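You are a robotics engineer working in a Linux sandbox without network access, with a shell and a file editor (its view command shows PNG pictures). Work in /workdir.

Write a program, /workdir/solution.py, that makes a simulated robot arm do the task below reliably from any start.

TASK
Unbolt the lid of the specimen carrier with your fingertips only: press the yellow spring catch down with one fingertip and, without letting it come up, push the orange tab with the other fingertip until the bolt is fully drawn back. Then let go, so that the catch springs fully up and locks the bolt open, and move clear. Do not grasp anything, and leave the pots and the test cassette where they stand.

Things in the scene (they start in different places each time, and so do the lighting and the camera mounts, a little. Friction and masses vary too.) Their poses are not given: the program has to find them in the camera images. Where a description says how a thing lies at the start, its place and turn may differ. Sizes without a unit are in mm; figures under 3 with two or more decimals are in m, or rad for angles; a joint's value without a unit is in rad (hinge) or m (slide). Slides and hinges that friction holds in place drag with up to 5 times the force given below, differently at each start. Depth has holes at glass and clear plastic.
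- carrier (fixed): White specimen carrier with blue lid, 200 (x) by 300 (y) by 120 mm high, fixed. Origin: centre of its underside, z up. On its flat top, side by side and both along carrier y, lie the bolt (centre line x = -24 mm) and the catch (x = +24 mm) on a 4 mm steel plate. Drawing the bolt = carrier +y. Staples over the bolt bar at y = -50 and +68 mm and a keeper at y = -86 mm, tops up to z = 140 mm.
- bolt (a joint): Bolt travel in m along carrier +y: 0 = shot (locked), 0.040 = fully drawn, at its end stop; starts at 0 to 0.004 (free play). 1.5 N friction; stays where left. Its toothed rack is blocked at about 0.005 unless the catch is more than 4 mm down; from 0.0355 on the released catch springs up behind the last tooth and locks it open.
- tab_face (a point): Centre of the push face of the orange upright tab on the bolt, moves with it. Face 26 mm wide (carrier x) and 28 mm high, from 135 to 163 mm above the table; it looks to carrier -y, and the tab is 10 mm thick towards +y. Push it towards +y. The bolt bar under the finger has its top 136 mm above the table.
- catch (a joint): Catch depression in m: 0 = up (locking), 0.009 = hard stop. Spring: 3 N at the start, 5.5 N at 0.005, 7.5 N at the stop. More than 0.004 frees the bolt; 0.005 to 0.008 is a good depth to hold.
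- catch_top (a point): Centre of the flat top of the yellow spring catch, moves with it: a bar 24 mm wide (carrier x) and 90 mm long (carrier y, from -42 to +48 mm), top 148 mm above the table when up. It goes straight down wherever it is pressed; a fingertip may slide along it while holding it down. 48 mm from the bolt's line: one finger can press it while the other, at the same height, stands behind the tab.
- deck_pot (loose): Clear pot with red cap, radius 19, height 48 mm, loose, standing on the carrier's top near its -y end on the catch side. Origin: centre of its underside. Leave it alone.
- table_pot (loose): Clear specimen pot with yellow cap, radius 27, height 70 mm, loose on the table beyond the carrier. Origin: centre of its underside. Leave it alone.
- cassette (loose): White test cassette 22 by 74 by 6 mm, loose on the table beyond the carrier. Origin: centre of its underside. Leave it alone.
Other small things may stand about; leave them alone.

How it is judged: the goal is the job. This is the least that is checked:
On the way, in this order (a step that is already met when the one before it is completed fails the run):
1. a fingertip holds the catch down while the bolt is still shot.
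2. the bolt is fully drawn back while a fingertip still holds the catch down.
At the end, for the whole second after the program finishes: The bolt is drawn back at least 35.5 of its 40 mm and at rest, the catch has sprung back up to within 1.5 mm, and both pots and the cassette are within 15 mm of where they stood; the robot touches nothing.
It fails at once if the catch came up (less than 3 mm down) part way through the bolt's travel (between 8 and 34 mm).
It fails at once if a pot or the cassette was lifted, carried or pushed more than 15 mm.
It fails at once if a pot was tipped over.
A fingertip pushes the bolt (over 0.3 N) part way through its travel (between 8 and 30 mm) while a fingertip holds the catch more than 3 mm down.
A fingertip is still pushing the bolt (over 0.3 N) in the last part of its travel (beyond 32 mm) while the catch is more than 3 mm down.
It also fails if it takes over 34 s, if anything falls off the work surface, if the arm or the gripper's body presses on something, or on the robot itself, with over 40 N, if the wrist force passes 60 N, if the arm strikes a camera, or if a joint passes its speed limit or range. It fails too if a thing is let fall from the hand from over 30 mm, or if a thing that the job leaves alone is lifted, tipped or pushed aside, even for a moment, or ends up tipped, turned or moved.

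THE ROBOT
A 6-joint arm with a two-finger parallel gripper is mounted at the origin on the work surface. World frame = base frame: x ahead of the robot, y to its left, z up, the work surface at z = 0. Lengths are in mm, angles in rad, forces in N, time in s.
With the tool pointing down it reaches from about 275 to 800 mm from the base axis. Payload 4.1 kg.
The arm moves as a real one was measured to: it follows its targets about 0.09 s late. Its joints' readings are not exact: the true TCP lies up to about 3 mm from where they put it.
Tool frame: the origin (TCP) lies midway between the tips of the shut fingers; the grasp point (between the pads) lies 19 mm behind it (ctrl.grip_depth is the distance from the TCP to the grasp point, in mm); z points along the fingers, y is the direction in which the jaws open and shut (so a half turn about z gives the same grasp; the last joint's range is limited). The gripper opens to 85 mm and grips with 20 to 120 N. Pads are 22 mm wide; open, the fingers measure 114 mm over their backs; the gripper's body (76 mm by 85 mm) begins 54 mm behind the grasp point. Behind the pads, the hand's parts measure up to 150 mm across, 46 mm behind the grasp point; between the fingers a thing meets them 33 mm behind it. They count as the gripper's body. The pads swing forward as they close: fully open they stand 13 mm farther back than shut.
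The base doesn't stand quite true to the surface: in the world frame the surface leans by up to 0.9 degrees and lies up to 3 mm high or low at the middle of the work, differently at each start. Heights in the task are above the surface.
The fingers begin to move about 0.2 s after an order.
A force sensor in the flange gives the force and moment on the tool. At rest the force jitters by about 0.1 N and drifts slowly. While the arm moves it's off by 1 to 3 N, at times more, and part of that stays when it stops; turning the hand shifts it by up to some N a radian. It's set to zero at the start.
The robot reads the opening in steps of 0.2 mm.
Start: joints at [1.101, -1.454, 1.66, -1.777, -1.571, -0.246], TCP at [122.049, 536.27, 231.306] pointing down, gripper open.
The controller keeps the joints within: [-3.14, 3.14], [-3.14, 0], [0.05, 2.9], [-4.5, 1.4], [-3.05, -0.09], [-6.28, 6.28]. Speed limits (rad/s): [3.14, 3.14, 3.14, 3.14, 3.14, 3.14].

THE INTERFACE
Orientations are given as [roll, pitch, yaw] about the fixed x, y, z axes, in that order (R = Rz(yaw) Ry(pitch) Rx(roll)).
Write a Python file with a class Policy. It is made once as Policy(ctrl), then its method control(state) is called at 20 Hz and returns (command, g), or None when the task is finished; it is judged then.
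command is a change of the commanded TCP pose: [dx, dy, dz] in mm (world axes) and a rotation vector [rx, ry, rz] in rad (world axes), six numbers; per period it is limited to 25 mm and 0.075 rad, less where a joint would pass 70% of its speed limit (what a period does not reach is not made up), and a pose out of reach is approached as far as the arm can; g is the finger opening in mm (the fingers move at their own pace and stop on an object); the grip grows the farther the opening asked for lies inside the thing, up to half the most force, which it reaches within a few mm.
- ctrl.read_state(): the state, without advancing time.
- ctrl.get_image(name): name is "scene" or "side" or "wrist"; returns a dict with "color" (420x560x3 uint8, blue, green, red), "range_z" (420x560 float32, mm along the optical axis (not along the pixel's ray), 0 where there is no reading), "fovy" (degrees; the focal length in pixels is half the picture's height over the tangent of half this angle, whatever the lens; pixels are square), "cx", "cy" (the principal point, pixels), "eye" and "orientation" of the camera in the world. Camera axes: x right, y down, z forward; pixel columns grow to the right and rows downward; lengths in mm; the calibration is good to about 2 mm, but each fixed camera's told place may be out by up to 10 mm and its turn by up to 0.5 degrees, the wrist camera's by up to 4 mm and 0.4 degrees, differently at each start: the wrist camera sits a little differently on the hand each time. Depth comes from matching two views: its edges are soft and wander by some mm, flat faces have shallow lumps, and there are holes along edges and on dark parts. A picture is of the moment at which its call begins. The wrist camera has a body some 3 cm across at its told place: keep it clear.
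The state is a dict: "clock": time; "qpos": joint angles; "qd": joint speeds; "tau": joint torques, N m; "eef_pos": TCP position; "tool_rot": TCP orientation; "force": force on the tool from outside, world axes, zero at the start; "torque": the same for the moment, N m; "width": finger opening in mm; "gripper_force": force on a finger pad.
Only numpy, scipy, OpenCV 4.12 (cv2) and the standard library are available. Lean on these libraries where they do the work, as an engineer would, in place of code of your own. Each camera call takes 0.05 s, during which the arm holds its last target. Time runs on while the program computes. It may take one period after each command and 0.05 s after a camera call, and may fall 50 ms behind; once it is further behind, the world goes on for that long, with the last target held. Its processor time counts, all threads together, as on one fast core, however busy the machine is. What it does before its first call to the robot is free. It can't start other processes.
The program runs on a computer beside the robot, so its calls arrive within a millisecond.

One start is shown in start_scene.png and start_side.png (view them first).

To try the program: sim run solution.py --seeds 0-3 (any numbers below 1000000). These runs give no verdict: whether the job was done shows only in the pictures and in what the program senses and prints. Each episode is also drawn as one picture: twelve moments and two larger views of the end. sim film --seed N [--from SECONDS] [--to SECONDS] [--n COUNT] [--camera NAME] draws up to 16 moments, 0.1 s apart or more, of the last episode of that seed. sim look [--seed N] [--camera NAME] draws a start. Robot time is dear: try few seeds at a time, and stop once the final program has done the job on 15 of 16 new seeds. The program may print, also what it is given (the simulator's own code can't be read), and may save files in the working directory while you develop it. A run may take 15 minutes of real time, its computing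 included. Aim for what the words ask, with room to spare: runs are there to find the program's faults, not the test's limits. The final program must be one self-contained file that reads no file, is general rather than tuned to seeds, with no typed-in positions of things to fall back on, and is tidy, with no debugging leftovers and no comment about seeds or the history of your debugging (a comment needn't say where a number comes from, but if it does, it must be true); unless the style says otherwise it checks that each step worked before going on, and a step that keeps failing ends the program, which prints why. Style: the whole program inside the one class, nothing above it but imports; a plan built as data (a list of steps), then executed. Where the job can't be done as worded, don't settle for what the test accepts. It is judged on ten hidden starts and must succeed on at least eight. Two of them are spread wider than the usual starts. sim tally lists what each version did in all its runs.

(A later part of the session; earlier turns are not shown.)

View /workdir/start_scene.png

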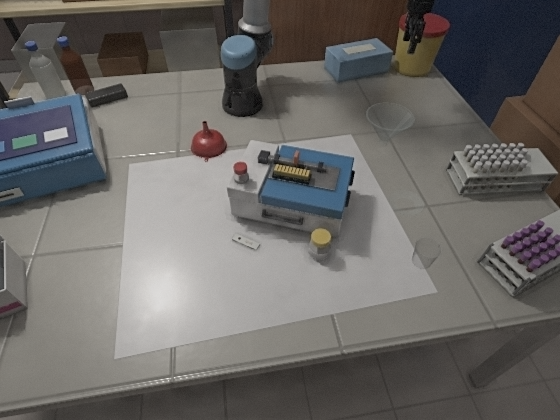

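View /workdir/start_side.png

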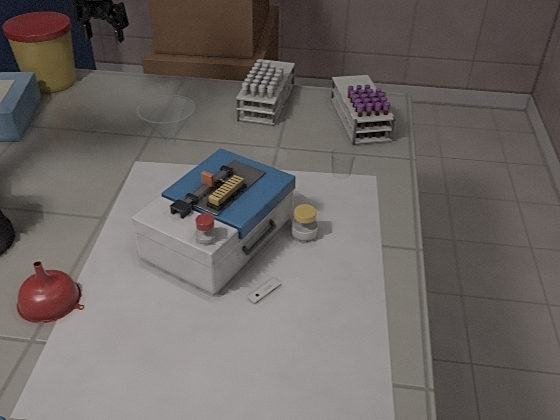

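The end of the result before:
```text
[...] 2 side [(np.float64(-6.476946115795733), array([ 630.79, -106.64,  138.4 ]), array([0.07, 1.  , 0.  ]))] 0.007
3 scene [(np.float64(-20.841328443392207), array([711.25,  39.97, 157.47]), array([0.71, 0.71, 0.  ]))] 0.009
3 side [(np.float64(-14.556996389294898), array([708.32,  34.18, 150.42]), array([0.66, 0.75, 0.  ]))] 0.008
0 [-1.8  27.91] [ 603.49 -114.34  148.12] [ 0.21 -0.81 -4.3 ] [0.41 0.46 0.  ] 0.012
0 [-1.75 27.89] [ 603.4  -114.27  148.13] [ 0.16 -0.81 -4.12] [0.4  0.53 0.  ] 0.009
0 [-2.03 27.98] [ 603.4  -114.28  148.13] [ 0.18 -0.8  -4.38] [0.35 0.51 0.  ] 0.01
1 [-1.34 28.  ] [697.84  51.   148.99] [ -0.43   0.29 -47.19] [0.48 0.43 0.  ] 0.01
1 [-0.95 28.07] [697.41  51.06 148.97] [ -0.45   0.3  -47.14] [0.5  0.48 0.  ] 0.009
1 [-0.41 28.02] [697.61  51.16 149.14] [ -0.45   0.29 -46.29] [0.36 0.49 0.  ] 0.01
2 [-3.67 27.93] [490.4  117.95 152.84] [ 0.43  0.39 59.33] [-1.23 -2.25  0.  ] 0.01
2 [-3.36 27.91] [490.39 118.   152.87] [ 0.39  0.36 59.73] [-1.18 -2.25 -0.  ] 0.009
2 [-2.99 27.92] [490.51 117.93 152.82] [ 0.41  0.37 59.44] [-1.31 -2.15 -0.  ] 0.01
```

```bash
cd /workdir; cat solution.py dev/wrap.txt > dev/t.py; sim run dev/t.py --seeds 1,4
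cat > dev/pl.py <<'E'
import pickle,sys,numpy as np
np.set_printoptions(precision=1,suppress=True,linewidth=200)
log,_=pickle.load(open(sys.argv[1],'rb'))
for t,n,p,c,f,w,tq in log:
    if n in('press catch','draw bolt','let go') and p[2]<8: print(f'{t:.2f} {n[:4]} p{p[1]:6.2f}{p[2]:6.2f} c{c[1]:6.2f}{c[2]:6.2f}',f,round(w,1))
E
for f in data/run_*; do echo $f; python3 dev/pl.py $f; done
```

```text
seed 1: ran (17.7 s)
  peaks (forces smoothed over 0.04 s; joint_speed as a share of its limit): {'wrist_N': 25.1, 'joint_speed': 0.47}
  printed:
    Bolt drawn 38.1 mm, catch 0.1 mm down. 35.051956877873955 -3.0433127159134012
    /workdir/data/run_1224.57.pkl [490.6 118.2 152.9] [ 0.4  0.4 59. ]
seed 4: ran (17.25 s)
  peaks (forces smoothed over 0.04 s; joint_speed as a share of its limit): {'wrist_N': 27.47, 'joint_speed': 0.22}
  printed:
    Bolt drawn 36.4 mm, catch -0.1 mm down. 35.256710609735464 -1.1179013308362862
    /workdir/data/run_1248.49.pkl [697.7  51.4 149. ] [ -0.5   0.3 -46.8]
seed 1 drawn, picture: /workdir/pics/film_9_1.png
seed 4 drawn, picture: /workdir/pics/film_9_4.png
2 run
data/run_1224.57.pkl
5.00 pres p-24.00  7.83 c-24.00  6.80 [-0.7 -0.2  0.6] 41.0
5.05 pres p-24.02  7.44 c-24.00  6.40 [-0.2 -0.1  0.7] 41.0
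5.10 pres p-24.01  7.05 c-24.00  6.00 [ 0.3 -0.1  0.3] 41.0
5.15 pres p-24.01  6.64 c-24.00  5.60 [ 0.2 -0.2  1.1] 41.0
5.20 pres p-24.00  6.24 c-24.00  5.20 [ 0.3 -0.1  0.9] 41.0
5.25 pres p-23.99  5.82 c-24.00  4.80 [0.3 0.2 0.6] 41.0
5.30 pres p-24.01  5.44 c-24.00  4.40 [ 0.2 -0.1  0.9] 41.0
5.35 pres p-23.99  5.02 c-24.00  4.00 [ 0.1 -0.1  0.8] 41.0
5.40 pres p-24.00  4.63 c-24.00  3.60 [-0.  -0.2  1.1] 41.0
5.45 pres p-24.01  4.25 c-24.00  3.20 [-0.3 -0.   0.9] 41.0
5.50 pres p-24.01  3.83 c-24.00  2.80 [-0.3 -0.2  0.9] 41.0
5.55 pres p-23.99  3.45 c-24.00  2.40 [ 0.1 -0.2  0.9] 41.0
5.60 pres p-23.99  3.04 c-24.00  2.00 [-0.1  0.4  0.8] 41.0
5.65 pres p-24.00  2.65 c-24.00  1.60 [-0.2  0.3  0.4] 41.0
5.70 pres p-24.01  2.24 c-24.00  1.20 [-0.3  0.2  0.7] 41.0
5.75 pres p-24.00  1.85 c-24.00  0.80 [0.1 0.1 0.8] 41.0
5.80 pres p-24.00  1.45 c-24.00  0.40 [-0.3 -0.1  0.9] 41.0
5.85 pres p-24.00  1.03 c-24.00  0.00 [-0.4  0.1  0.8] 41.0
5.90 pres p-24.01  0.63 c-24.00 -0.40 [-0.2  0.3  0.8] 41.0
5.95 pres p-24.03  0.25 c-24.00 -0.80 [-0.2  0.6  0.5] 41.0
6.00 pres p-24.01 -0.16 c-24.00 -1.20 [-1.   0.8  0.9] 41.0
6.05 pres p-24.01 -0.55 c-24.00 -1.60 [-0.2  0.2  0.8] 41.0
6.10 pres p-24.01 -0.96 c-24.00 -2.00 [-0.2  0.4  0.9] 41.0
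6.15 pres p-24.01 -1.36 c-24.00 -2.40 [-0.2  0.4  0.5] 41.0
6.20 pres p-24.01 -1.75 c-24.00 -2.80 [-0.2  0.8  0.7] 41.0
6.25 pres p-24.00 -2.17 c-24.00 -3.20 [-0.1  0.7  0.7] 41.0
6.30 pres p-24.01 -2.57 c-24.00 -3.60 [-0.3  0.7  0.3] 41.0
6.35 pres p-24.00 -2.95 c-24.00 -4.00 [-0.6  0.7  0. ] 41.0
6.40 pres p-24.00 -3.36 c-24.00 -4.40 [-0.5  0.9  0.9] 41.0
6.45 pres p-24.02 -3.66 c-24.00 -4.80 [-1.   1.7  3.1] 41.0
6.50 pres p-24.03 -4.04 c-24.00 -5.20 [-1.   1.3  3.2] 41.0
6.55 pres p-24.03 -4.40 c-24.00 -5.60 [-0.5  1.4  3.4] 41.0
6.60 pres p-24.03 -4.79 c-24.00 -6.00 [-0.5  1.3  3.4] 41.0
6.65 pres p-24.02 -5.18 c-24.00 -6.40 [-0.6  1.5  3.9] 41.0
6.70 pres p-24.04 -5.56 c-24.00 -6.80 [-1.1  1.6  4.2] 41.0
6.75 pres p-24.03 -5.95 c-24.00 -7.20 [-0.7  1.5  4.4] 41.0
6.80 pres p-24.04 -6.34 c-24.00 -7.60 [-0.8  1.6  4.1] 41.0
6.85 pres p-24.03 -6.73 c-24.00 -8.00 [-0.6  1.8  4.6] 41.0
6.90 pres p-24.03 -7.12 c-24.00 -8.40 [-0.8  1.8  4.6] 41.0
6.95 pres p-24.05 -7.49 c-24.00 -8.80 [-0.6  1.9  5.1] 41.0
7.00 pres p-24.02 -7.91 c-24.00 -9.20 [-0.6  1.5  5.4] 41.0
7.05 pres p-24.03 -8.31 c-24.00 -9.60 [-0.9  1.1  5.1] 41.0
7.10 pres p-24.05 -8.68 c-24.00-10.00 [-1.3  1.7  5.6] 41.0
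7.15 pres p-24.04 -9.06 c-24.00-10.40 [-1.3  1.9  6. ] 41.0
7.20 pres p-24.06 -9.44 c-24.00-10.80 [-1.7  2.1  5.9] 41.0
7.25 pres p-24.03 -9.85 c-24.00-11.20 [-1.8  2.4  6.2] 41.0
7.30 pres p-24.04-10.24 c-24.00-11.60 [-2.   2.4  6.1] 41.0
7.35 pres p-24.03-10.63 c-24.00-12.00 [-2.3  2.5  6.7] 41.0
7.40 pres p-24.05-10.99 c-24.00-12.40 [-1.9  2.3  6.9] 41.0
7.45 pres p-24.06-11.40 c-24.00-12.80 [-2.   2.7  7.1] 41.0
7.50 pres p-24.05-11.78 c-24.00-13.20 [-2.   3.2  7.6] 41.0
7.55 pres p-24.04-12.17 c-24.00-13.60 [-2.3  3.1  7.4] 41.0
7.60 pres p-24.03-12.58 c-24.00-14.00 [-1.9  3.1  7.7] 41.0
7.65 pres p-24.08-12.84 c-24.00-14.00 [-3.4  5.2 13.9] 41.0
7.70 pres p-24.13-12.97 c-24.00-14.00 [-4.4  6.7 17.7] 41.0
7.75 pres p-24.14-12.98 c-24.00-14.00 [-5.   7.2 18.6] 41.0
7.80 pres p-24.11-13.02 c-24.00-14.00 [-4.8  7.4 18.6] 41.0
7.85 pres p-24.12-12.99 c-24.00-14.00 [-4.7  7.3 18.2] 41.0
7.90 pres p-24.13-12.99 c-24.00-14.00 [-4.7  7.2 18.1] 41.0
7.95 pres p-24.12-12.99 c-24.00-14.00 [-4.8  7.1 18. ] 41.0
8.00 pres p-24.13-12.99 c-24.00-14.00 [-4.6  7.3 18.3] 41.0
8.05 pres p-24.13-12.96 c-24.00-14.00 [-4.5  7.3 18.1] 41.0
8.10 pres p-24.13-12.98 c-24.00-14.00 [-4.8  7.1 18.2] 41.0
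8.15 pres p-24.14-12.96 c-24.00-13.83 [-4.7  7.3 18.2] 41.0
8.20 pres p-24.12-12.96 c-24.00-13.40 [-4.4  7.  17.7] 41.0
8.25 pres p-24.11-12.91 c-24.00-12.78 [-4.4  6.5 15.8] 41.0
8.30 pres p-24.06-12.73 c-24.00-12.07 [-3.6  4.9 11.7] 41.0
8.35 pres p-24.03-12.49 c-24.00-11.36 [-2.4  2.9  7.4] 41.0
8.40 pres p-24.00-12.00 c-24.00-10.74 [-1.9  2.8  7.3] 41.0
8.45 pres p-24.01-11.38 c-24.00-10.31 [-1.7  2.9  6.4] 41.0
8.50 pres p-24.03-10.73 c-24.00-10.14 [-1.7  2.7  6.7] 41.0
8.55 pres p-24.02-10.24 c-24.00-10.14 [-1.8  3.1  6.6] 41.0
8.60 pres p-24.01 -9.96 c-24.00-10.14 [-1.7  3.3  6.1] 41.0
8.65 pres p-24.02 -9.83 c-24.00-10.14 [-1.8  2.9  6. ] 41.0
8.70 pres p-24.05 -9.78 c-24.00-10.14 [-1.7  2.8  6.1] 41.0
8.75 pres p-24.04 -9.80 c-24.00-10.14 [-1.6  2.5  6.1] 41.0
8.80 pres p-24.03 -9.80 c-24.00-10.14 [-1.7  2.8  5.8] 41.0
8.85 pres p-24.03 -9.81 c-24.00-10.14 [-1.5  2.6  6. ] 41.0
8.90 pres p-24.04 -9.79 c-24.00-10.14 [-1.5  2.6  6.4] 41.0
8.95 pres p-24.05 -9.81 c-24.00-10.14 [-1.6  2.5  6.1] 41.0
9.00 pres p-24.05 -9.79 c-24.00-10.14 [-1.7  2.5  6.3] 41.0
9.05 pres p-24.04 -9.79 c-24.00-10.14 [-1.7  2.6  6.1] 41.0
9.10 pres p-24.05 -9.82 c-24.00-10.14 [-1.6  2.8  6. ] 41.0
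9.15 pres p-24.02 -9.80 c-24.00-10.14 [-1.4  2.5  6.1] 41.0
9.20 pres p-24.03 -9.79 c-24.00-10.14 [-1.6  2.7  5.9] 41.0
9.25 pres p-24.05 -9.78 c-24.00-10.14 [-1.4  2.5  6. ] 41.0
9.30 pres p-24.03 -9.82 c-24.00-10.14 [-1.6  2.6  6.2] 41.0
9.35 draw p-24.05 -9.78 c-23.25-10.14 [-1.7  2.6  6. ] 41.0
9.40 draw p-23.98 -9.81 c-22.50-10.14 [-1.5  1.7  5.8] 41.0
9.45 draw p-23.80 -9.71 c-21.75-10.14 [-1.2 -2.4  6. ] 41.0
9.50 draw p-23.58 -9.50 c-21.00-10.14 [-0.6 -6.   5.9] 41.0
9.55 draw p-23.02 -9.41 c-20.25-10.14 [ 0.1 -5.8  5.9] 41.0
9.60 draw p-22.30 -9.37 c-19.50-10.14 [ 0.3 -5.7  6.1] 41.0
9.65 draw p-21.58 -9.39 c-18.75-10.14 [-0.  -6.1  6.1] 41.0
9.70 draw p-20.81 -9.38 c-18.00-10.14 [ 0.3 -6.   6.2] 41.0
9.75 draw p-20.07 -9.37 c-17.25-10.14 [ 0.1 -5.7  6.6] 41.0
9.80 draw p-19.32 -9.37 c-16.50-10.14 [-0.6 -5.4  6.4] 41.0
9.85 draw p-18.57 -9.39 c-15.75-10.14 [-0.4 -5.4  6. ] 41.0
9.90 draw p-17.82 -9.38 c-15.00-10.14 [-0.4 -5.4  5.6] 41.0
9.95 draw p-17.06 -9.37 c-14.25-10.14 [-0.5 -5.5  5.3] 41.0
10.00 draw p-16.31 -9.39 c-13.50-10.14 [-0.3 -5.8  5.1] 41.0
10.05 draw p-15.56 -9.39 c-12.75-10.14 [ 0.  -6.   5.9] 41.0
10.10 draw p-14.83 -9.39 c-12.00-10.14 [-0.2 -6.1  5.4] 41.0
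10.15 draw p-14.07 -9.37 c-11.25-10.14 [-0.1 -6.3  6.1] 41.0
10.20 draw p-13.50 -9.32 c-10.50-10.14 [ 0.5 -9.9  4.1] 41.0
10.25 draw p-12.78 -9.33 c -9.75-10.14 [ 0.3 -9.6  3.9] 41.0
10.30 draw p-12.03 -9.35 c -9.00-10.14 [ 0.5 -9.7  3.9] 41.0
10.35 draw p-11.29 -9.36 c -8.25-10.14 [ 0.2 -9.5  4.3] 41.0
10.40 draw p-10.57 -9.34 c -7.50-10.14 [ 0.8 -9.5  4.2] 41.0
10.45 draw p -9.80 -9.34 c -6.75-10.14 [ 1.1 -9.4  4.8] 41.0
10.50 draw p -9.05 -9.33 c -6.00-10.14 [ 1.4 -9.5  4.6] 41.0
10.55 draw p -8.31 -9.32 c -5.25-10.14 [ 1.3 -9.4  4.2] 41.0
10.60 draw p -7.56 -9.33 c -4.50-10.14 [ 1.5 -9.7  4. ] 41.0
10.65 draw p -6.82 -9.31 c -3.75-10.14 [ 1.3 -9.4  4.2] 41.0
10.70 draw p -6.07 -9.31 c -3.00-10.14 [ 1.1 -9.4  4.2] 41.0
10.75 draw p -5.31 -9.32 c -2.25-10.14 [ 1.3 -9.6  4.1] 41.0
10.80 draw p -4.55 -9.35 c -1.50-10.14 [ 1.1 -9.4  4.3] 41.0
10.85 draw p -3.81 -9.32 c -0.75-10.14 [ 1.7 -9.3  4.4] 41.0
10.90 draw p -3.06 -9.32 c -0.00-10.14 [ 1.7 -9.8  4.6] 41.0
10.95 draw p -2.31 -9.32 c  0.75-10.14 [ 1.8 -9.4  4.2] 41.0
11.00 draw p -1.55 -9.31 c  1.50-10.14 [ 1.4 -9.7  4.1] 41.0
11.05 draw p -0.80 -9.31 c  2.25-10.14 [ 1.9 -9.3  4.3] 41.0
11.10 draw p -0.06 -9.32 c  3.00-10.14 [ 1.8 -9.3  4.1] 41.0
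11.15 draw p  0.69 -9.30 c  3.75-10.14 [ 1.6 -9.6  3.6] 41.0
11.20 draw p  1.44 -9.31 c  4.50-10.14 [ 1.5 -9.5  4.4] 41.0
11.25 draw p  2.19 -9.31 c  5.25-10.14 [ 1.4 -9.4  4.2] 41.0
11.30 draw p  2.94 -9.31 c  6.00-10.14 [ 1.3 -9.4  3.9] 41.0
11.35 draw p  3.68 -9.30 c  6.75-10.14 [ 1.8 -9.6  4. ] 41.0
11.40 draw p  4.44 -9.31 c  7.50-10.14 [ 1.7 -9.7  4.5] 41.0
11.45 draw p  5.18 -9.29 c  8.25-10.14 [ 1.5 -9.8  4.4] 41.0
11.50 draw p  5.94 -9.30 c  9.00-10.14 [ 1.6 -9.7  4.5] 41.0
11.55 draw p  6.69 -9.31 c  9.75-10.14 [ 2.  -9.7  4.7] 41.0
11.60 draw p  7.44 -9.29 c 10.50-10.14 [ 2.  -9.2  4.4] 41.0
11.65 draw p  8.19 -9.29 c 11.25-10.14 [ 1.7 -9.6  4.3] 41.0
11.70 draw p  8.94 -9.28 c 12.00-10.14 [ 1.4 -9.3  4.1] 41.0
11.75 draw p  9.68 -9.28 c 12.75-10.14 [ 2.2 -9.3  4.1] 41.0
11.80 draw p 10.46 -9.31 c 13.50-10.14 [ 1.6 -9.2  4. ] 41.0
11.85 draw p 11.18 -9.28 c 14.25-10.14 [ 1.3 -9.4  4.7] 41.0
11.90 draw p 11.94 -9.28 c 15.00-10.14 [ 1.9 -9.3  4.5] 41.0
11.95 draw p 12.67 -9.27 c 15.75-10.14 [ 1.6 -9.6  4.5] 41.0
12.00 draw p 13.44 -9.27 c 16.50-10.14 [  1.6 -10.    4.1] 41.0
12.05 draw p 14.20 -9.29 c 17.25-10.14 [ 1.7 -9.7  4.7] 41.0
12.10 draw p 14.93 -9.27 c 18.00-10.14 [ 2.1 -9.6  4.4] 41.0
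12.15 draw p 15.68 -9.26 c 18.75-10.14 [ 2.1 -9.5  4.5] 41.0
12.20 draw p 16.45 -9.29 c 19.50-10.14 [ 2.5 -9.3  4.4] 41.0
12.25 draw p 17.18 -9.27 c 19.75-10.14 [ 2.5 -9.3  4.8] 41.0
12.30 draw p 17.89 -9.26 c 20.00-10.14 [ 2.5 -8.9  5.4] 41.0
12.35 draw p 18.40 -9.28 c 20.25-10.14 [ 2.  -9.4  5. ] 41.0
12.40 draw p 18.73 -9.29 c 20.50-10.14 [ 2.  -9.3  5.1] 41.0
12.45 draw p 18.99 -9.26 c 20.75-10.14 [ 2.1 -9.2  5.4] 41.0
12.50 draw p 19.23 -9.25 c 21.00-10.14 [ 2.4 -8.9  5.4] 41.0
12.55 draw p 19.47 -9.27 c 21.25-10.14 [ 2.4 -9.1  5.6] 41.0
12.60 draw p 19.73 -9.26 c 21.50-10.14 [ 2.4 -8.8  5.7] 41.0
12.65 draw p 19.98 -9.26 c 21.75-10.14 [ 2.7 -8.6  5.9] 41.0
12.70 draw p 20.22 -9.27 c 22.00-10.14 [ 2.6 -8.6  5.9] 41.0
12.75 draw p 20.48 -9.26 c 22.25-10.14 [ 2.3 -8.4  5.6] 41.0
12.80 draw p 20.74 -9.28 c 22.50-10.14 [ 2.6 -8.6  5.6] 41.0
12.85 draw p 20.98 -9.28 c 22.75-10.14 [ 2.9 -8.7  5.6] 41.0
12.90 draw p 21.24 -9.28 c 23.00-10.14 [ 3.  -8.9  5.4] 41.0
12.95 draw p 21.47 -9.24 c 23.25-10.14 [ 2.8 -8.6  5.8] 41.0
13.00 draw p 21.74 -9.28 c 23.50-10.14 [ 2.3 -9.2  5.4] 41.0
13.05 draw p 21.98 -9.25 c 23.75-10.14 [ 2.4 -8.8  5.6] 41.0
13.10 draw p 22.23 -9.26 c 24.00-10.14 [ 2.6 -9.   5.3] 41.0
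13.15 draw p 22.48 -9.27 c 24.25-10.14 [ 2.4 -8.9  5.4] 41.0
13.20 draw p 22.73 -9.27 c 24.50-10.14 [ 2.2 -8.8  5.5] 41.0
13.25 draw p 22.98 -9.24 c 24.75-10.14 [ 2.9 -8.9  5.5] 41.0
13.30 draw p 23.22 -9.24 c 25.00-10.14 [ 2.9 -8.7  5.6] 41.0
13.35 draw p 23.49 -9.27 c 25.25-10.14 [ 3.  -9.1  5.5] 41.0
13.40 draw p 23.73 -9.26 c 25.50-10.14 [ 2.6 -9.2  5.6] 41.0
13.45 draw p 23.96 -9.25 c 25.75-10.14 [ 2.6 -9.3  5.6] 41.0
13.50 draw p 24.23 -9.25 c 26.00-10.14 [ 2.9 -8.9  5.7] 41.0
13.55 draw p 24.45 -9.25 c 26.25-10.14 [ 3.2 -9.2  5.4] 41.0
13.60 draw p 24.65 -9.23 c 26.50-10.14 [  3.4 -12.    3.9] 41.0
13.65 draw p 24.73 -9.22 c 26.75-10.14 [  4.1 -14.7   2.1] 41.0
13.70 draw p 24.78 -9.18 c 27.00-10.14 [  4.4 -16.9   0.4] 41.0
13.75 draw p 24.88 -9.17 c 27.25-10.14 [  4.9 -19.5  -0.8] 41.0
13.80 draw p 24.92 -9.14 c 27.25-10.14 [  5.5 -22.   -2.4] 41.0
13.85 draw p 24.97 -9.10 c 27.25-10.14 [  6.  -23.9  -3.9] 41.0
13.90 draw p 24.99 -9.11 c 27.25-10.14 [  6.2 -24.4  -4.1] 41.0
13.95 draw p 24.99 -9.09 c 27.25-10.14 [  6.  -24.5  -3.9] 41.0
14.00 draw p 25.00 -9.12 c 27.25-10.14 [  6.3 -24.6  -3.9] 41.0
14.05 draw p 25.00 -9.13 c 27.25-10.14 [  6.4 -24.5  -4. ] 41.0
14.10 draw p 24.98 -9.11 c 27.25-10.14 [  6.1 -24.   -3.8] 41.0
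14.15 draw p 25.00 -9.12 c 27.25-10.14 [  6.1 -24.5  -4. ] 41.0
14.20 let  p 24.99 -9.11 c 26.99-10.14 [  6.3 -24.4  -4. ] 41.0
14.25 let  p 24.97 -9.11 c 26.37-10.14 [  6.1 -23.9  -3.6] 41.0
14.30 let  p 24.87 -9.13 c 25.63-10.14 [  5.3 -21.4  -2.3] 41.0
14.35 let  p 24.73 -9.17 c 25.01-10.14 [  4.  -15.5   1.5] 41.0
14.40 let  p 24.59 -9.27 c 24.75-10.14 [ 2.7 -8.   5.8] 41.0
14.45 let  p 24.47 -9.34 c 24.75 -9.94 [ 1.3 -1.7  9.1] 41.0
14.50 let  p 24.42 -9.42 c 24.75 -9.37 [1.1 0.  7.8] 41.0
14.55 let  p 24.43 -9.36 c 24.75 -8.52 [ 1.3 -0.4  5.8] 41.0
14.60 let  p 24.45 -9.15 c 24.75 -7.43 [ 2.  -2.1  1.9] 41.0
14.65 let  p 24.47 -8.57 c 24.75 -6.18 [ 1.7 -2.3  1.9] 41.0
14.70 let  p 24.46 -7.68 c 24.75 -4.83 [ 2.2 -2.7  1.4] 41.0
14.75 let  p 24.47 -6.56 c 24.75 -3.45 [ 1.9 -3.   0.8] 41.0
14.80 let  p 24.47 -5.31 c 24.75 -2.10 [ 2.1 -2.7  0.4] 41.0
14.85 let  p 24.50 -4.01 c 24.75 -0.85 [ 2.5 -2.6  0.2] 41.0
14.90 let  p 24.50 -2.72 c 24.75  0.24 [ 1.3 -3.6 -4. ] 41.0
14.95 let  p 24.52 -1.62 c 24.75  1.10 [ 0.3 -3.9 -4.3] 41.0
15.00 let  p 24.52 -0.51 c 24.75  1.66 [-0.2 -4.5 -3.9] 41.0
15.05 let  p 24.51  0.47 c 24.75  1.86 [-0.  -3.4 -3.9] 41.0
15.10 let  p 24.51  1.17 c 24.75  2.58 [-0.9 -4.  -3.2] 41.0
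15.15 let  p 24.54  1.63 c 24.77  4.60 [-0.8 -4.1 -4. ] 41.0
15.20 let  p 24.55  2.21 c 24.79  7.67 [-0.1 -5.1 -5.5] 41.0
15.25 let  p 24.58  3.57 c 24.82 11.56 [ 0.3 -5.3 -6.6] 41.0
15.30 let  p 24.61  5.96 c 24.85 16.04 [ 0.1 -4.3 -6.1] 41.0
data/run_1248.49.pkl
5.40 pres p-24.00  7.83 c-24.00  6.80 [-0.2  0.2  0.1] 41.0
5.45 pres p-24.00  7.44 c-24.00  6.40 [-0.3  0.1 -0.1] 41.0
5.50 pres p-23.99  7.04 c-24.00  6.00 [0.2 0.1 0.5] 41.0
5.55 pres p-23.98  6.65 c-24.00  5.60 [-0.  -0.   0.4] 41.0
5.60 pres p-23.99  6.25 c-24.00  5.20 [-0.4  0.4  0.1] 41.0
5.65 pres p-23.98  5.84 c-24.00  4.80 [ 0.   0.2 -0.3] 41.0
5.70 pres p-24.00  5.44 c-24.00  4.40 [0.1 0.1 0.2] 41.0
5.75 pres p-23.99  5.03 c-24.00  4.00 [-0.2  0.1 -0.1] 41.0
5.80 pres p-23.99  4.63 c-24.00  3.60 [-0.1 -0.1 -0.1] 41.0
5.85 pres p-24.00  4.25 c-24.00  3.20 [-0.3 -0.1  0.1] 41.0
5.90 pres p-23.99  3.85 c-24.00  2.80 [-0.1 -0.2  0.3] 41.0
5.95 pres p-24.02  3.44 c-24.00  2.40 [-0.3 -0.5 -0. ] 41.0
6.00 pres p-24.01  3.02 c-24.00  2.00 [-0.1 -0.1 -0.2] 41.0
6.05 pres p-23.98  2.64 c-24.00  1.60 [-0.1  0.3 -0.3] 41.0
6.10 pres p-24.00  2.25 c-24.00  1.20 [-0.2  0.2 -0.4] 41.0
6.15 pres p-24.01  1.84 c-24.00  0.80 [ 0.1  0.1 -0.6] 41.0
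6.20 pres p-23.98  1.48 c-24.00  0.40 [-0.4 -0.4  2.3] 41.0
6.25 pres p-23.98  1.22 c-24.00 -0.00 [-0.7 -1.2  2.8] 41.0
6.30 pres p-23.98  0.88 c-24.00 -0.40 [-0.7 -1.3  3.1] 41.0
6.35 pres p-23.99  0.51 c-24.00 -0.80 [-0.6 -2.   3.3] 41.0
6.40 pres p-23.98  0.16 c-24.00 -1.20 [-0.4 -1.9  3.9] 41.0
6.45 pres p-23.97 -0.23 c-24.00 -1.60 [-0.7 -1.6  3.5] 41.0
6.50 pres p-23.96 -0.61 c-24.00 -2.00 [-1.  -1.7  3.7] 41.0
6.55 pres p-23.96 -0.98 c-24.00 -2.40 [-0.8 -2.   4.1] 41.0
6.60 pres p-23.97 -1.39 c-24.00 -2.80 [-1.2 -1.7  4.7] 41.0
6.65 pres p-23.97 -1.78 c-24.00 -3.20 [-0.8 -2.1  4.8] 41.0
6.70 pres p-23.97 -2.13 c-24.00 -3.60 [-0.6 -2.1  4.6] 41.0
6.75 pres p-23.98 -2.53 c-24.00 -4.00 [-0.8 -1.9  4.8] 41.0
6.80 pres p-23.95 -2.91 c-24.00 -4.40 [-1.1 -1.8  5.2] 41.0
6.85 pres p-23.96 -3.31 c-24.00 -4.80 [-1.1 -1.8  5.3] 41.0
6.90 pres p-23.97 -3.66 c-24.00 -5.20 [-0.7 -1.6  5.3] 41.0
6.95 pres p-23.96 -4.06 c-24.00 -5.60 [-0.9 -1.9  5.8] 41.0
7.00 pres p-23.96 -4.45 c-24.00 -6.00 [-0.8 -2.4  5.5] 41.0
7.05 pres p-23.97 -4.82 c-24.00 -6.40 [-1.4 -2.3  6.2] 41.0
7.10 pres p-23.97 -5.20 c-24.00 -6.80 [-1.2 -2.7  6.4] 41.0
7.15 pres p-23.97 -5.58 c-24.00 -7.20 [-1.  -2.5  6.5] 41.0
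7.20 pres p-23.97 -5.97 c-24.00 -7.60 [-1.1 -2.3  6.5] 41.0
7.25 pres p-23.95 -6.34 c-24.00 -8.00 [-1.5 -2.2  6.7] 41.0
7.30 pres p-23.97 -6.73 c-24.00 -8.40 [-1.1 -2.   7. ] 41.0
7.35 pres p-23.97 -7.12 c-24.00 -8.80 [-1.7 -2.1  7.1] 41.0
7.40 pres p-23.97 -7.50 c-24.00 -9.20 [-1.7 -2.1  7.3] 41.0
7.45 pres p-23.97 -7.86 c-24.00 -9.60 [-2.8 -3.6 10.8] 41.0
7.50 pres p-23.95 -7.97 c-24.00 -9.60 [-4.2 -4.7 13.4] 41.0
7.55 pres p-23.92 -8.04 c-24.00 -9.60 [-5.  -5.6 15.9] 41.0
7.60 pres p-23.93 -8.07 c-24.00 -9.60 [-5.1 -5.6 15.8] 41.0
7.65 pres p-23.92 -8.07 c-24.00 -9.60 [-5.2 -5.7 15.7] 41.0
7.70 pres p-23.92 -8.05 c-24.00 -9.60 [-5.2 -5.7 15.5] 41.0
7.75 pres p-23.93 -8.07 c-24.00 -9.60 [-5.1 -5.7 15.3] 41.0
7.80 pres p-23.90 -8.06 c-24.00 -9.60 [-5.3 -5.5 15.7] 41.0
7.85 pres p-23.92 -8.07 c-24.00 -9.60 [-5.1 -5.6 15.5] 41.0
7.90 pres p-23.91 -8.06 c-24.00 -9.60 [-5.1 -5.5 15.4] 41.0
7.95 pres p-23.90 -8.08 c-24.00 -9.60 [-5.3 -5.5 15.3] 41.0
8.00 pres p-23.91 -8.06 c-24.00 -9.45 [-5.2 -5.8 15.4] 41.0
8.05 pres p-23.90 -8.06 c-24.00 -9.05 [-5.  -5.4 15.2] 41.0
8.10 pres p-23.93 -7.99 c-24.00 -8.48 [-4.7 -5.4 14. ] 41.0
8.15 pres p-23.94 -7.87 c-24.00 -7.79 [-4.1 -4.6 11. ] 41.0
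8.20 pres p-23.98 -7.70 c-24.00 -7.07 [-2.5 -2.7  6.7] 41.0
8.25 pres p-23.97 -7.36 c-24.00 -6.39 [-2.1 -2.1  6.6] 41.0
8.30 pres p-23.98 -6.78 c-24.00 -5.81 [-2.5 -2.1  6.5] 41.0
8.35 pres p-24.00 -6.16 c-24.00 -5.41 [-2.5 -2.3  5.8] 41.0
8.40 pres p-23.98 -5.55 c-24.00 -5.27 [-2.5 -2.1  5.6] 41.0
8.45 pres p-23.97 -5.10 c-24.00 -5.27 [-2.5 -2.2  5.2] 41.0
8.50 pres p-23.97 -4.82 c-24.00 -5.27 [-2.5 -2.3  5.2] 41.0
8.55 pres p-23.97 -4.72 c-24.00 -5.27 [-2.1 -1.9  5. ] 41.0
8.60 pres p-23.95 -4.70 c-24.00 -5.27 [-1.7 -1.9  4.9] 41.0
8.65 pres p-23.95 -4.70 c-24.00 -5.27 [-1.8 -1.7  5. ] 41.0
8.70 pres p-23.97 -4.70 c-24.00 -5.27 [-1.9 -1.7  4.7] 41.0
8.75 pres p-23.96 -4.71 c-24.00 -5.27 [-1.9 -1.5  4.9] 41.0
8.80 pres p-23.98 -4.70 c-24.00 -5.27 [-1.8 -1.6  5. ] 41.0
8.85 pres p-23.96 -4.70 c-24.00 -5.27 [-2.  -1.7  5. ] 41.0
8.90 pres p-23.96 -4.70 c-24.00 -5.27 [-1.8 -1.8  5. ] 41.0
8.95 pres p-23.96 -4.71 c-24.00 -5.27 [-1.9 -1.8  5.2] 41.0
9.00 pres p-23.96 -4.70 c-24.00 -5.27 [-1.6 -1.8  4.9] 41.0
9.05 pres p-23.98 -4.70 c-24.00 -5.27 [-2.2 -1.8  5.1] 41.0
9.10 pres p-23.96 -4.71 c-24.00 -5.27 [-1.9 -1.6  5.1] 41.0
9.15 pres p-23.98 -4.71 c-24.00 -5.27 [-2.  -1.6  4.9] 41.0
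9.20 pres p-23.97 -4.70 c-24.00 -5.27 [-1.9 -1.7  5.2] 41.0
9.25 draw p-23.95 -4.71 c-23.25 -5.27 [-1.8 -1.8  5.1] 41.0
9.30 draw p-23.89 -4.71 c-22.50 -5.27 [-2.  -2.8  5.1] 41.0
9.35 draw p-23.70 -4.80 c-21.75 -5.27 [-2.3 -5.5  5.4] 41.0
9.40 draw p-23.19 -4.83 c-21.00 -5.27 [-1.6 -5.6  5.2] 41.0
9.45 draw p-22.51 -4.78 c-20.25 -5.27 [-0.7 -5.8  5.8] 41.0
9.50 draw p-21.79 -4.76 c-19.50 -5.27 [-0.4 -6.1  5.6] 41.0
9.55 draw p-21.07 -4.76 c-18.75 -5.27 [-0.  -5.7  5.9] 41.0
9.60 draw p-20.32 -4.77 c-18.00 -5.27 [ 0.1 -6.2  5.6] 41.0
9.65 draw p-19.58 -4.76 c-17.25 -5.27 [ 0.6 -5.9  5.8] 41.0
9.70 draw p-18.83 -4.76 c-16.50 -5.27 [ 0.3 -6.1  5.7] 41.0
9.75 draw p-18.07 -4.75 c-15.75 -5.27 [ 0.4 -6.   5.5] 41.0
9.80 draw p-17.34 -4.76 c-15.00 -5.27 [ 0.9 -6.2  5.5] 41.0
9.85 draw p-16.58 -4.75 c-14.25 -5.27 [ 0.7 -6.3  5.3] 41.0
9.90 draw p-15.84 -4.74 c-13.50 -5.27 [ 0.2 -6.8  5.4] 41.0
9.95 draw p-15.07 -4.75 c-12.75 -5.27 [ 0.5 -6.4  5.3] 41.0
10.00 draw p-14.32 -4.75 c-12.00 -5.27 [ 0.3 -6.4  5.3] 41.0
10.05 draw p-13.58 -4.75 c-11.25 -5.27 [-0.6 -6.6  5.2] 41.0
10.10 draw p-12.84 -4.74 c-10.50 -5.27 [-0.2 -5.8  5.1] 41.0
10.15 draw p-12.08 -4.73 c -9.75 -5.27 [-0.2 -6.6  5.5] 41.0
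10.20 draw p-11.54 -4.74 c -9.00 -5.27 [-1.5 -9.9  7.5] 41.0
10.25 draw p-10.88 -4.73 c -8.25 -5.27 [ -1.3 -10.3   6.9] 41.0
10.30 draw p-10.15 -4.75 c -7.50 -5.27 [ -1.4 -10.7   7. ] 41.0
10.35 draw p -9.40 -4.76 c -6.75 -5.27 [ -1.2 -10.4   6.7] 41.0
10.40 draw p -8.65 -4.75 c -6.00 -5.27 [ -1.5 -10.6   7.2] 41.0
10.45 draw p -7.90 -4.73 c -5.25 -5.27 [ -1.4 -11.    7. ] 41.0
10.50 draw p -7.15 -4.75 c -4.50 -5.27 [ -1.2 -11.1   7.3] 41.0
10.55 draw p -6.40 -4.74 c -3.75 -5.27 [ -1.3 -10.6   7.3] 41.0
10.60 draw p -5.66 -4.74 c -3.00 -5.27 [ -1.2 -10.4   7. ] 41.0
10.65 draw p -4.91 -4.76 c -2.25 -5.27 [ -1.1 -10.7   6.7] 41.0
10.70 draw p -4.17 -4.74 c -1.50 -5.27 [ -1.1 -10.3   6.8] 41.0
10.75 draw p -3.41 -4.75 c -0.75 -5.27 [ -1.4 -10.6   6.3] 41.0
10.80 draw p -2.67 -4.74 c -0.00 -5.27 [ -0.7 -10.7   6.7] 41.0
10.85 draw p -1.91 -4.75 c  0.75 -5.27 [ -1.4 -10.4   6.7] 41.0
10.90 draw p -1.17 -4.74 c  1.50 -5.27 [ -1.8 -10.5   7. ] 41.0
10.95 draw p -0.42 -4.73 c  2.25 -5.27 [-1.2 -9.9  6.9] 41.0
11.00 draw p  0.33 -4.74 c  3.00 -5.27 [-0.9 -9.9  6.7] 41.0
11.05 draw p  1.08 -4.75 c  3.75 -5.27 [ -1.1 -10.1   7.1] 41.0
11.10 draw p  1.83 -4.72 c  4.50 -5.27 [ -1.2 -10.2   6.7] 41.0
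11.15 draw p  2.58 -4.73 c  5.25 -5.27 [ -0.9 -10.4   6.9] 41.0
11.20 draw p  3.33 -4.70 c  6.00 -5.27 [ -0.8 -10.2   6.7] 41.0
11.25 draw p  4.09 -4.72 c  6.75 -5.27 [ -1.2 -10.2   6.8] 41.0
11.30 draw p  4.82 -4.74 c  7.50 -5.27 [ -1.3 -10.6   6.9] 41.0
11.35 draw p  5.58 -4.75 c  8.25 -5.27 [ -1.  -10.7   6.7] 41.0
11.40 draw p  6.33 -4.70 c  9.00 -5.27 [ -1.3 -10.2   6.9] 41.0
11.45 draw p  7.08 -4.69 c  9.75 -5.27 [-1.2 -9.9  6.9] 41.0
11.50 draw p  7.84 -4.71 c 10.50 -5.27 [ -0.6 -10.    6.7] 41.0
11.55 draw p  8.57 -4.74 c 11.25 -5.27 [ -0.7 -10.2   6.6] 41.0
11.60 draw p  9.32 -4.73 c 12.00 -5.27 [ -0.7 -10.4   6.4] 41.0
11.65 draw p 10.07 -4.71 c 12.75 -5.27 [ -0.3 -10.    6.2] 41.0
11.70 draw p 10.83 -4.72 c 13.50 -5.27 [-0.6 -9.9  6.1] 41.0
11.75 draw p 11.57 -4.74 c 14.25 -5.27 [-0.2 -9.9  6.5] 41.0
11.80 draw p 12.33 -4.73 c 15.00 -5.27 [-0.3 -9.8  6.8] 41.0
11.85 draw p 13.08 -4.72 c 15.75 -5.27 [ -0.1 -10.1   6.9] 41.0
11.90 draw p 13.83 -4.70 c 16.50 -5.27 [ -0.  -10.3   6.7] 41.0
11.95 draw p 14.58 -4.70 c 17.25 -5.27 [ -0.3 -10.1   6.8] 41.0
12.00 draw p 15.34 -4.72 c 18.00 -5.27 [  0.1 -10.1   6.5] 41.0
12.05 draw p 16.06 -4.73 c 18.75 -5.27 [  0.  -10.2   6.7] 41.0
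12.10 draw p 16.81 -4.72 c 19.50 -5.27 [  0.2 -10.1   6.4] 41.0
12.15 draw p 17.56 -4.72 c 20.25 -5.27 [ -0.2 -10.    6.4] 41.0
12.20 draw p 18.32 -4.72 c 21.00 -5.27 [-0.2 -9.6  6.3] 41.0
12.25 draw p 19.08 -4.72 c 21.25 -5.27 [-0.5 -9.3  6. ] 41.0
12.30 draw p 19.78 -4.71 c 21.50 -5.27 [ 0.1 -9.9  6.4] 41.0
12.35 draw p 20.29 -4.70 c 21.75 -5.27 [-0.1 -9.5  7. ] 41.0
12.40 draw p 20.59 -4.73 c 22.00 -5.27 [-0.  -9.7  7.1] 41.0
12.45 draw p 20.88 -4.70 c 22.25 -5.27 [-0.2 -9.8  6.6] 41.0
12.50 draw p 21.12 -4.69 c 22.50 -5.27 [-0.1 -9.7  6.8] 41.0
12.55 draw p 21.37 -4.68 c 22.75 -5.27 [ 0.1 -9.5  6.5] 41.0
12.60 draw p 21.61 -4.71 c 23.00 -5.27 [-0.2 -9.6  6.5] 41.0
12.65 draw p 21.86 -4.69 c 23.25 -5.27 [-0.2 -9.3  6.9] 41.0
12.70 draw p 22.10 -4.70 c 23.50 -5.27 [ -0.3 -10.    7.2] 41.0
12.75 draw p 22.37 -4.69 c 23.75 -5.27 [ -0.2 -10.1   7. ] 41.0
12.80 draw p 22.60 -4.72 c 24.00 -5.27 [  0.2 -10.1   6.8] 41.0
12.85 draw p 22.86 -4.70 c 24.25 -5.27 [  0.  -10.2   6.9] 41.0
12.90 draw p 23.10 -4.71 c 24.50 -5.27 [ -0.  -10.    6.8] 41.0
12.95 draw p 23.35 -4.70 c 24.75 -5.27 [ -0.1 -10.3   6.7] 41.0
13.00 draw p 23.60 -4.70 c 25.00 -5.27 [ -0.  -10.1   7. ] 41.0
13.05 draw p 23.86 -4.68 c 25.25 -5.27 [ -0.3 -10.3   7.1] 41.0
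13.10 draw p 24.10 -4.72 c 25.50 -5.27 [ -0.2 -10.1   6.6] 41.0
13.15 draw p 24.34 -4.70 c 25.75 -5.27 [ -0.2 -10.1   6.8] 41.0
13.20 draw p 24.53 -4.70 c 26.00 -5.27 [ -0.8 -12.6   8.2] 41.0
13.25 draw p 24.59 -4.72 c 26.25 -5.27 [ -1.5 -15.    9.1] 41.0
13.30 draw p 24.66 -4.70 c 26.50 -5.27 [ -2.2 -17.5  10.1] 41.0
13.35 draw p 24.72 -4.70 c 26.75 -5.27 [ -2.9 -19.9  10.7] 41.0
13.40 draw p 24.79 -4.73 c 26.75 -5.27 [ -3.4 -22.3  11.5] 41.0
13.45 draw p 24.84 -4.74 c 26.75 -5.27 [ -4.1 -24.   12.3] 41.0
13.50 draw p 24.86 -4.71 c 26.75 -5.27 [ -4.5 -24.7  11.9] 41.0
13.55 draw p 24.85 -4.71 c 26.75 -5.27 [ -4.5 -24.7  12. ] 41.0
13.60 draw p 24.85 -4.72 c 26.75 -5.27 [ -4.7 -24.6  12.2] 41.0
13.65 draw p 24.85 -4.70 c 26.75 -5.27 [ -4.4 -24.6  12. ] 41.0
13.70 draw p 24.87 -4.70 c 26.75 -5.27 [ -4.7 -24.7  11.9] 41.0
13.75 draw p 24.85 -4.71 c 26.75 -5.27 [ -4.3 -24.7  11.9] 41.0
13.80 let  p 24.85 -4.70 c 26.56 -5.27 [ -4.6 -24.5  12.2] 41.0
13.85 let  p 24.84 -4.70 c 26.10 -5.27 [ -4.5 -24.3  11.9] 41.0
13.90 let  p 24.74 -4.70 c 25.50 -5.27 [ -3.8 -22.3  11.3] 41.0
13.95 let  p 24.65 -4.71 c 24.90 -5.27 [ -2.5 -18.1   9.6] 41.0
14.00 let  p 24.52 -4.68 c 24.44 -5.27 [ -0.7 -12.2   7.5] 41.0
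14.05 let  p 24.40 -4.66 c 24.25 -5.27 [ 1.3 -6.7  5.4] 41.0
14.10 let  p 24.33 -4.67 c 24.25 -5.06 [ 2.6 -2.5  3.8] 41.0
14.15 let  p 24.29 -4.64 c 24.25 -4.50 [ 3.  -0.6  4.1] 41.0
14.20 let  p 24.27 -4.50 c 24.25 -3.64 [ 3.3 -0.5  3.9] 41.0
14.25 let  p 24.24 -4.14 c 24.25 -2.56 [3.2 0.  3.1] 41.0
14.30 let  p 24.24 -3.49 c 24.25 -1.31 [ 3.1 -0.3  2.6] 41.0
14.35 let  p 24.24 -2.60 c 24.25  0.04 [ 3.1 -0.1  2.5] 41.0
14.40 let  p 24.23 -1.51 c 24.25  1.43 [3.7 0.2 1.7] 41.0
14.45 let  p 24.25 -0.23 c 24.25  2.77 [ 3.8 -0.   1.6] 41.0
14.50 let  p 24.24  1.05 c 24.25  4.02 [ 2.6 -0.2  2. ] 41.0
14.55 let  p 24.21  2.23 c 24.25  5.11 [-0.3 -0.1 -0.2] 41.0
14.60 let  p 24.22  3.34 c 24.25  5.97 [ 0.4 -0.6 -0.2] 41.0
14.65 let  p 24.22  4.45 c 24.25  6.53 [-0.1 -0.2 -0. ] 41.0
14.70 let  p 24.22  5.42 c 24.25  6.73 [-0.2 -0.6 -0.5] 41.0
14.75 let  p 24.22  6.13 c 24.24  7.63 [ 0.4 -0.6 -0.5] 41.0
14.80 let  p 24.22  6.61 c 24.23 10.08 [ 0.6 -0.4 -0.4] 41.0
14.85 let  p 24.22  7.28 c 24.20 13.75 [ 0.3 -0.6 -0.6] 41.0
```

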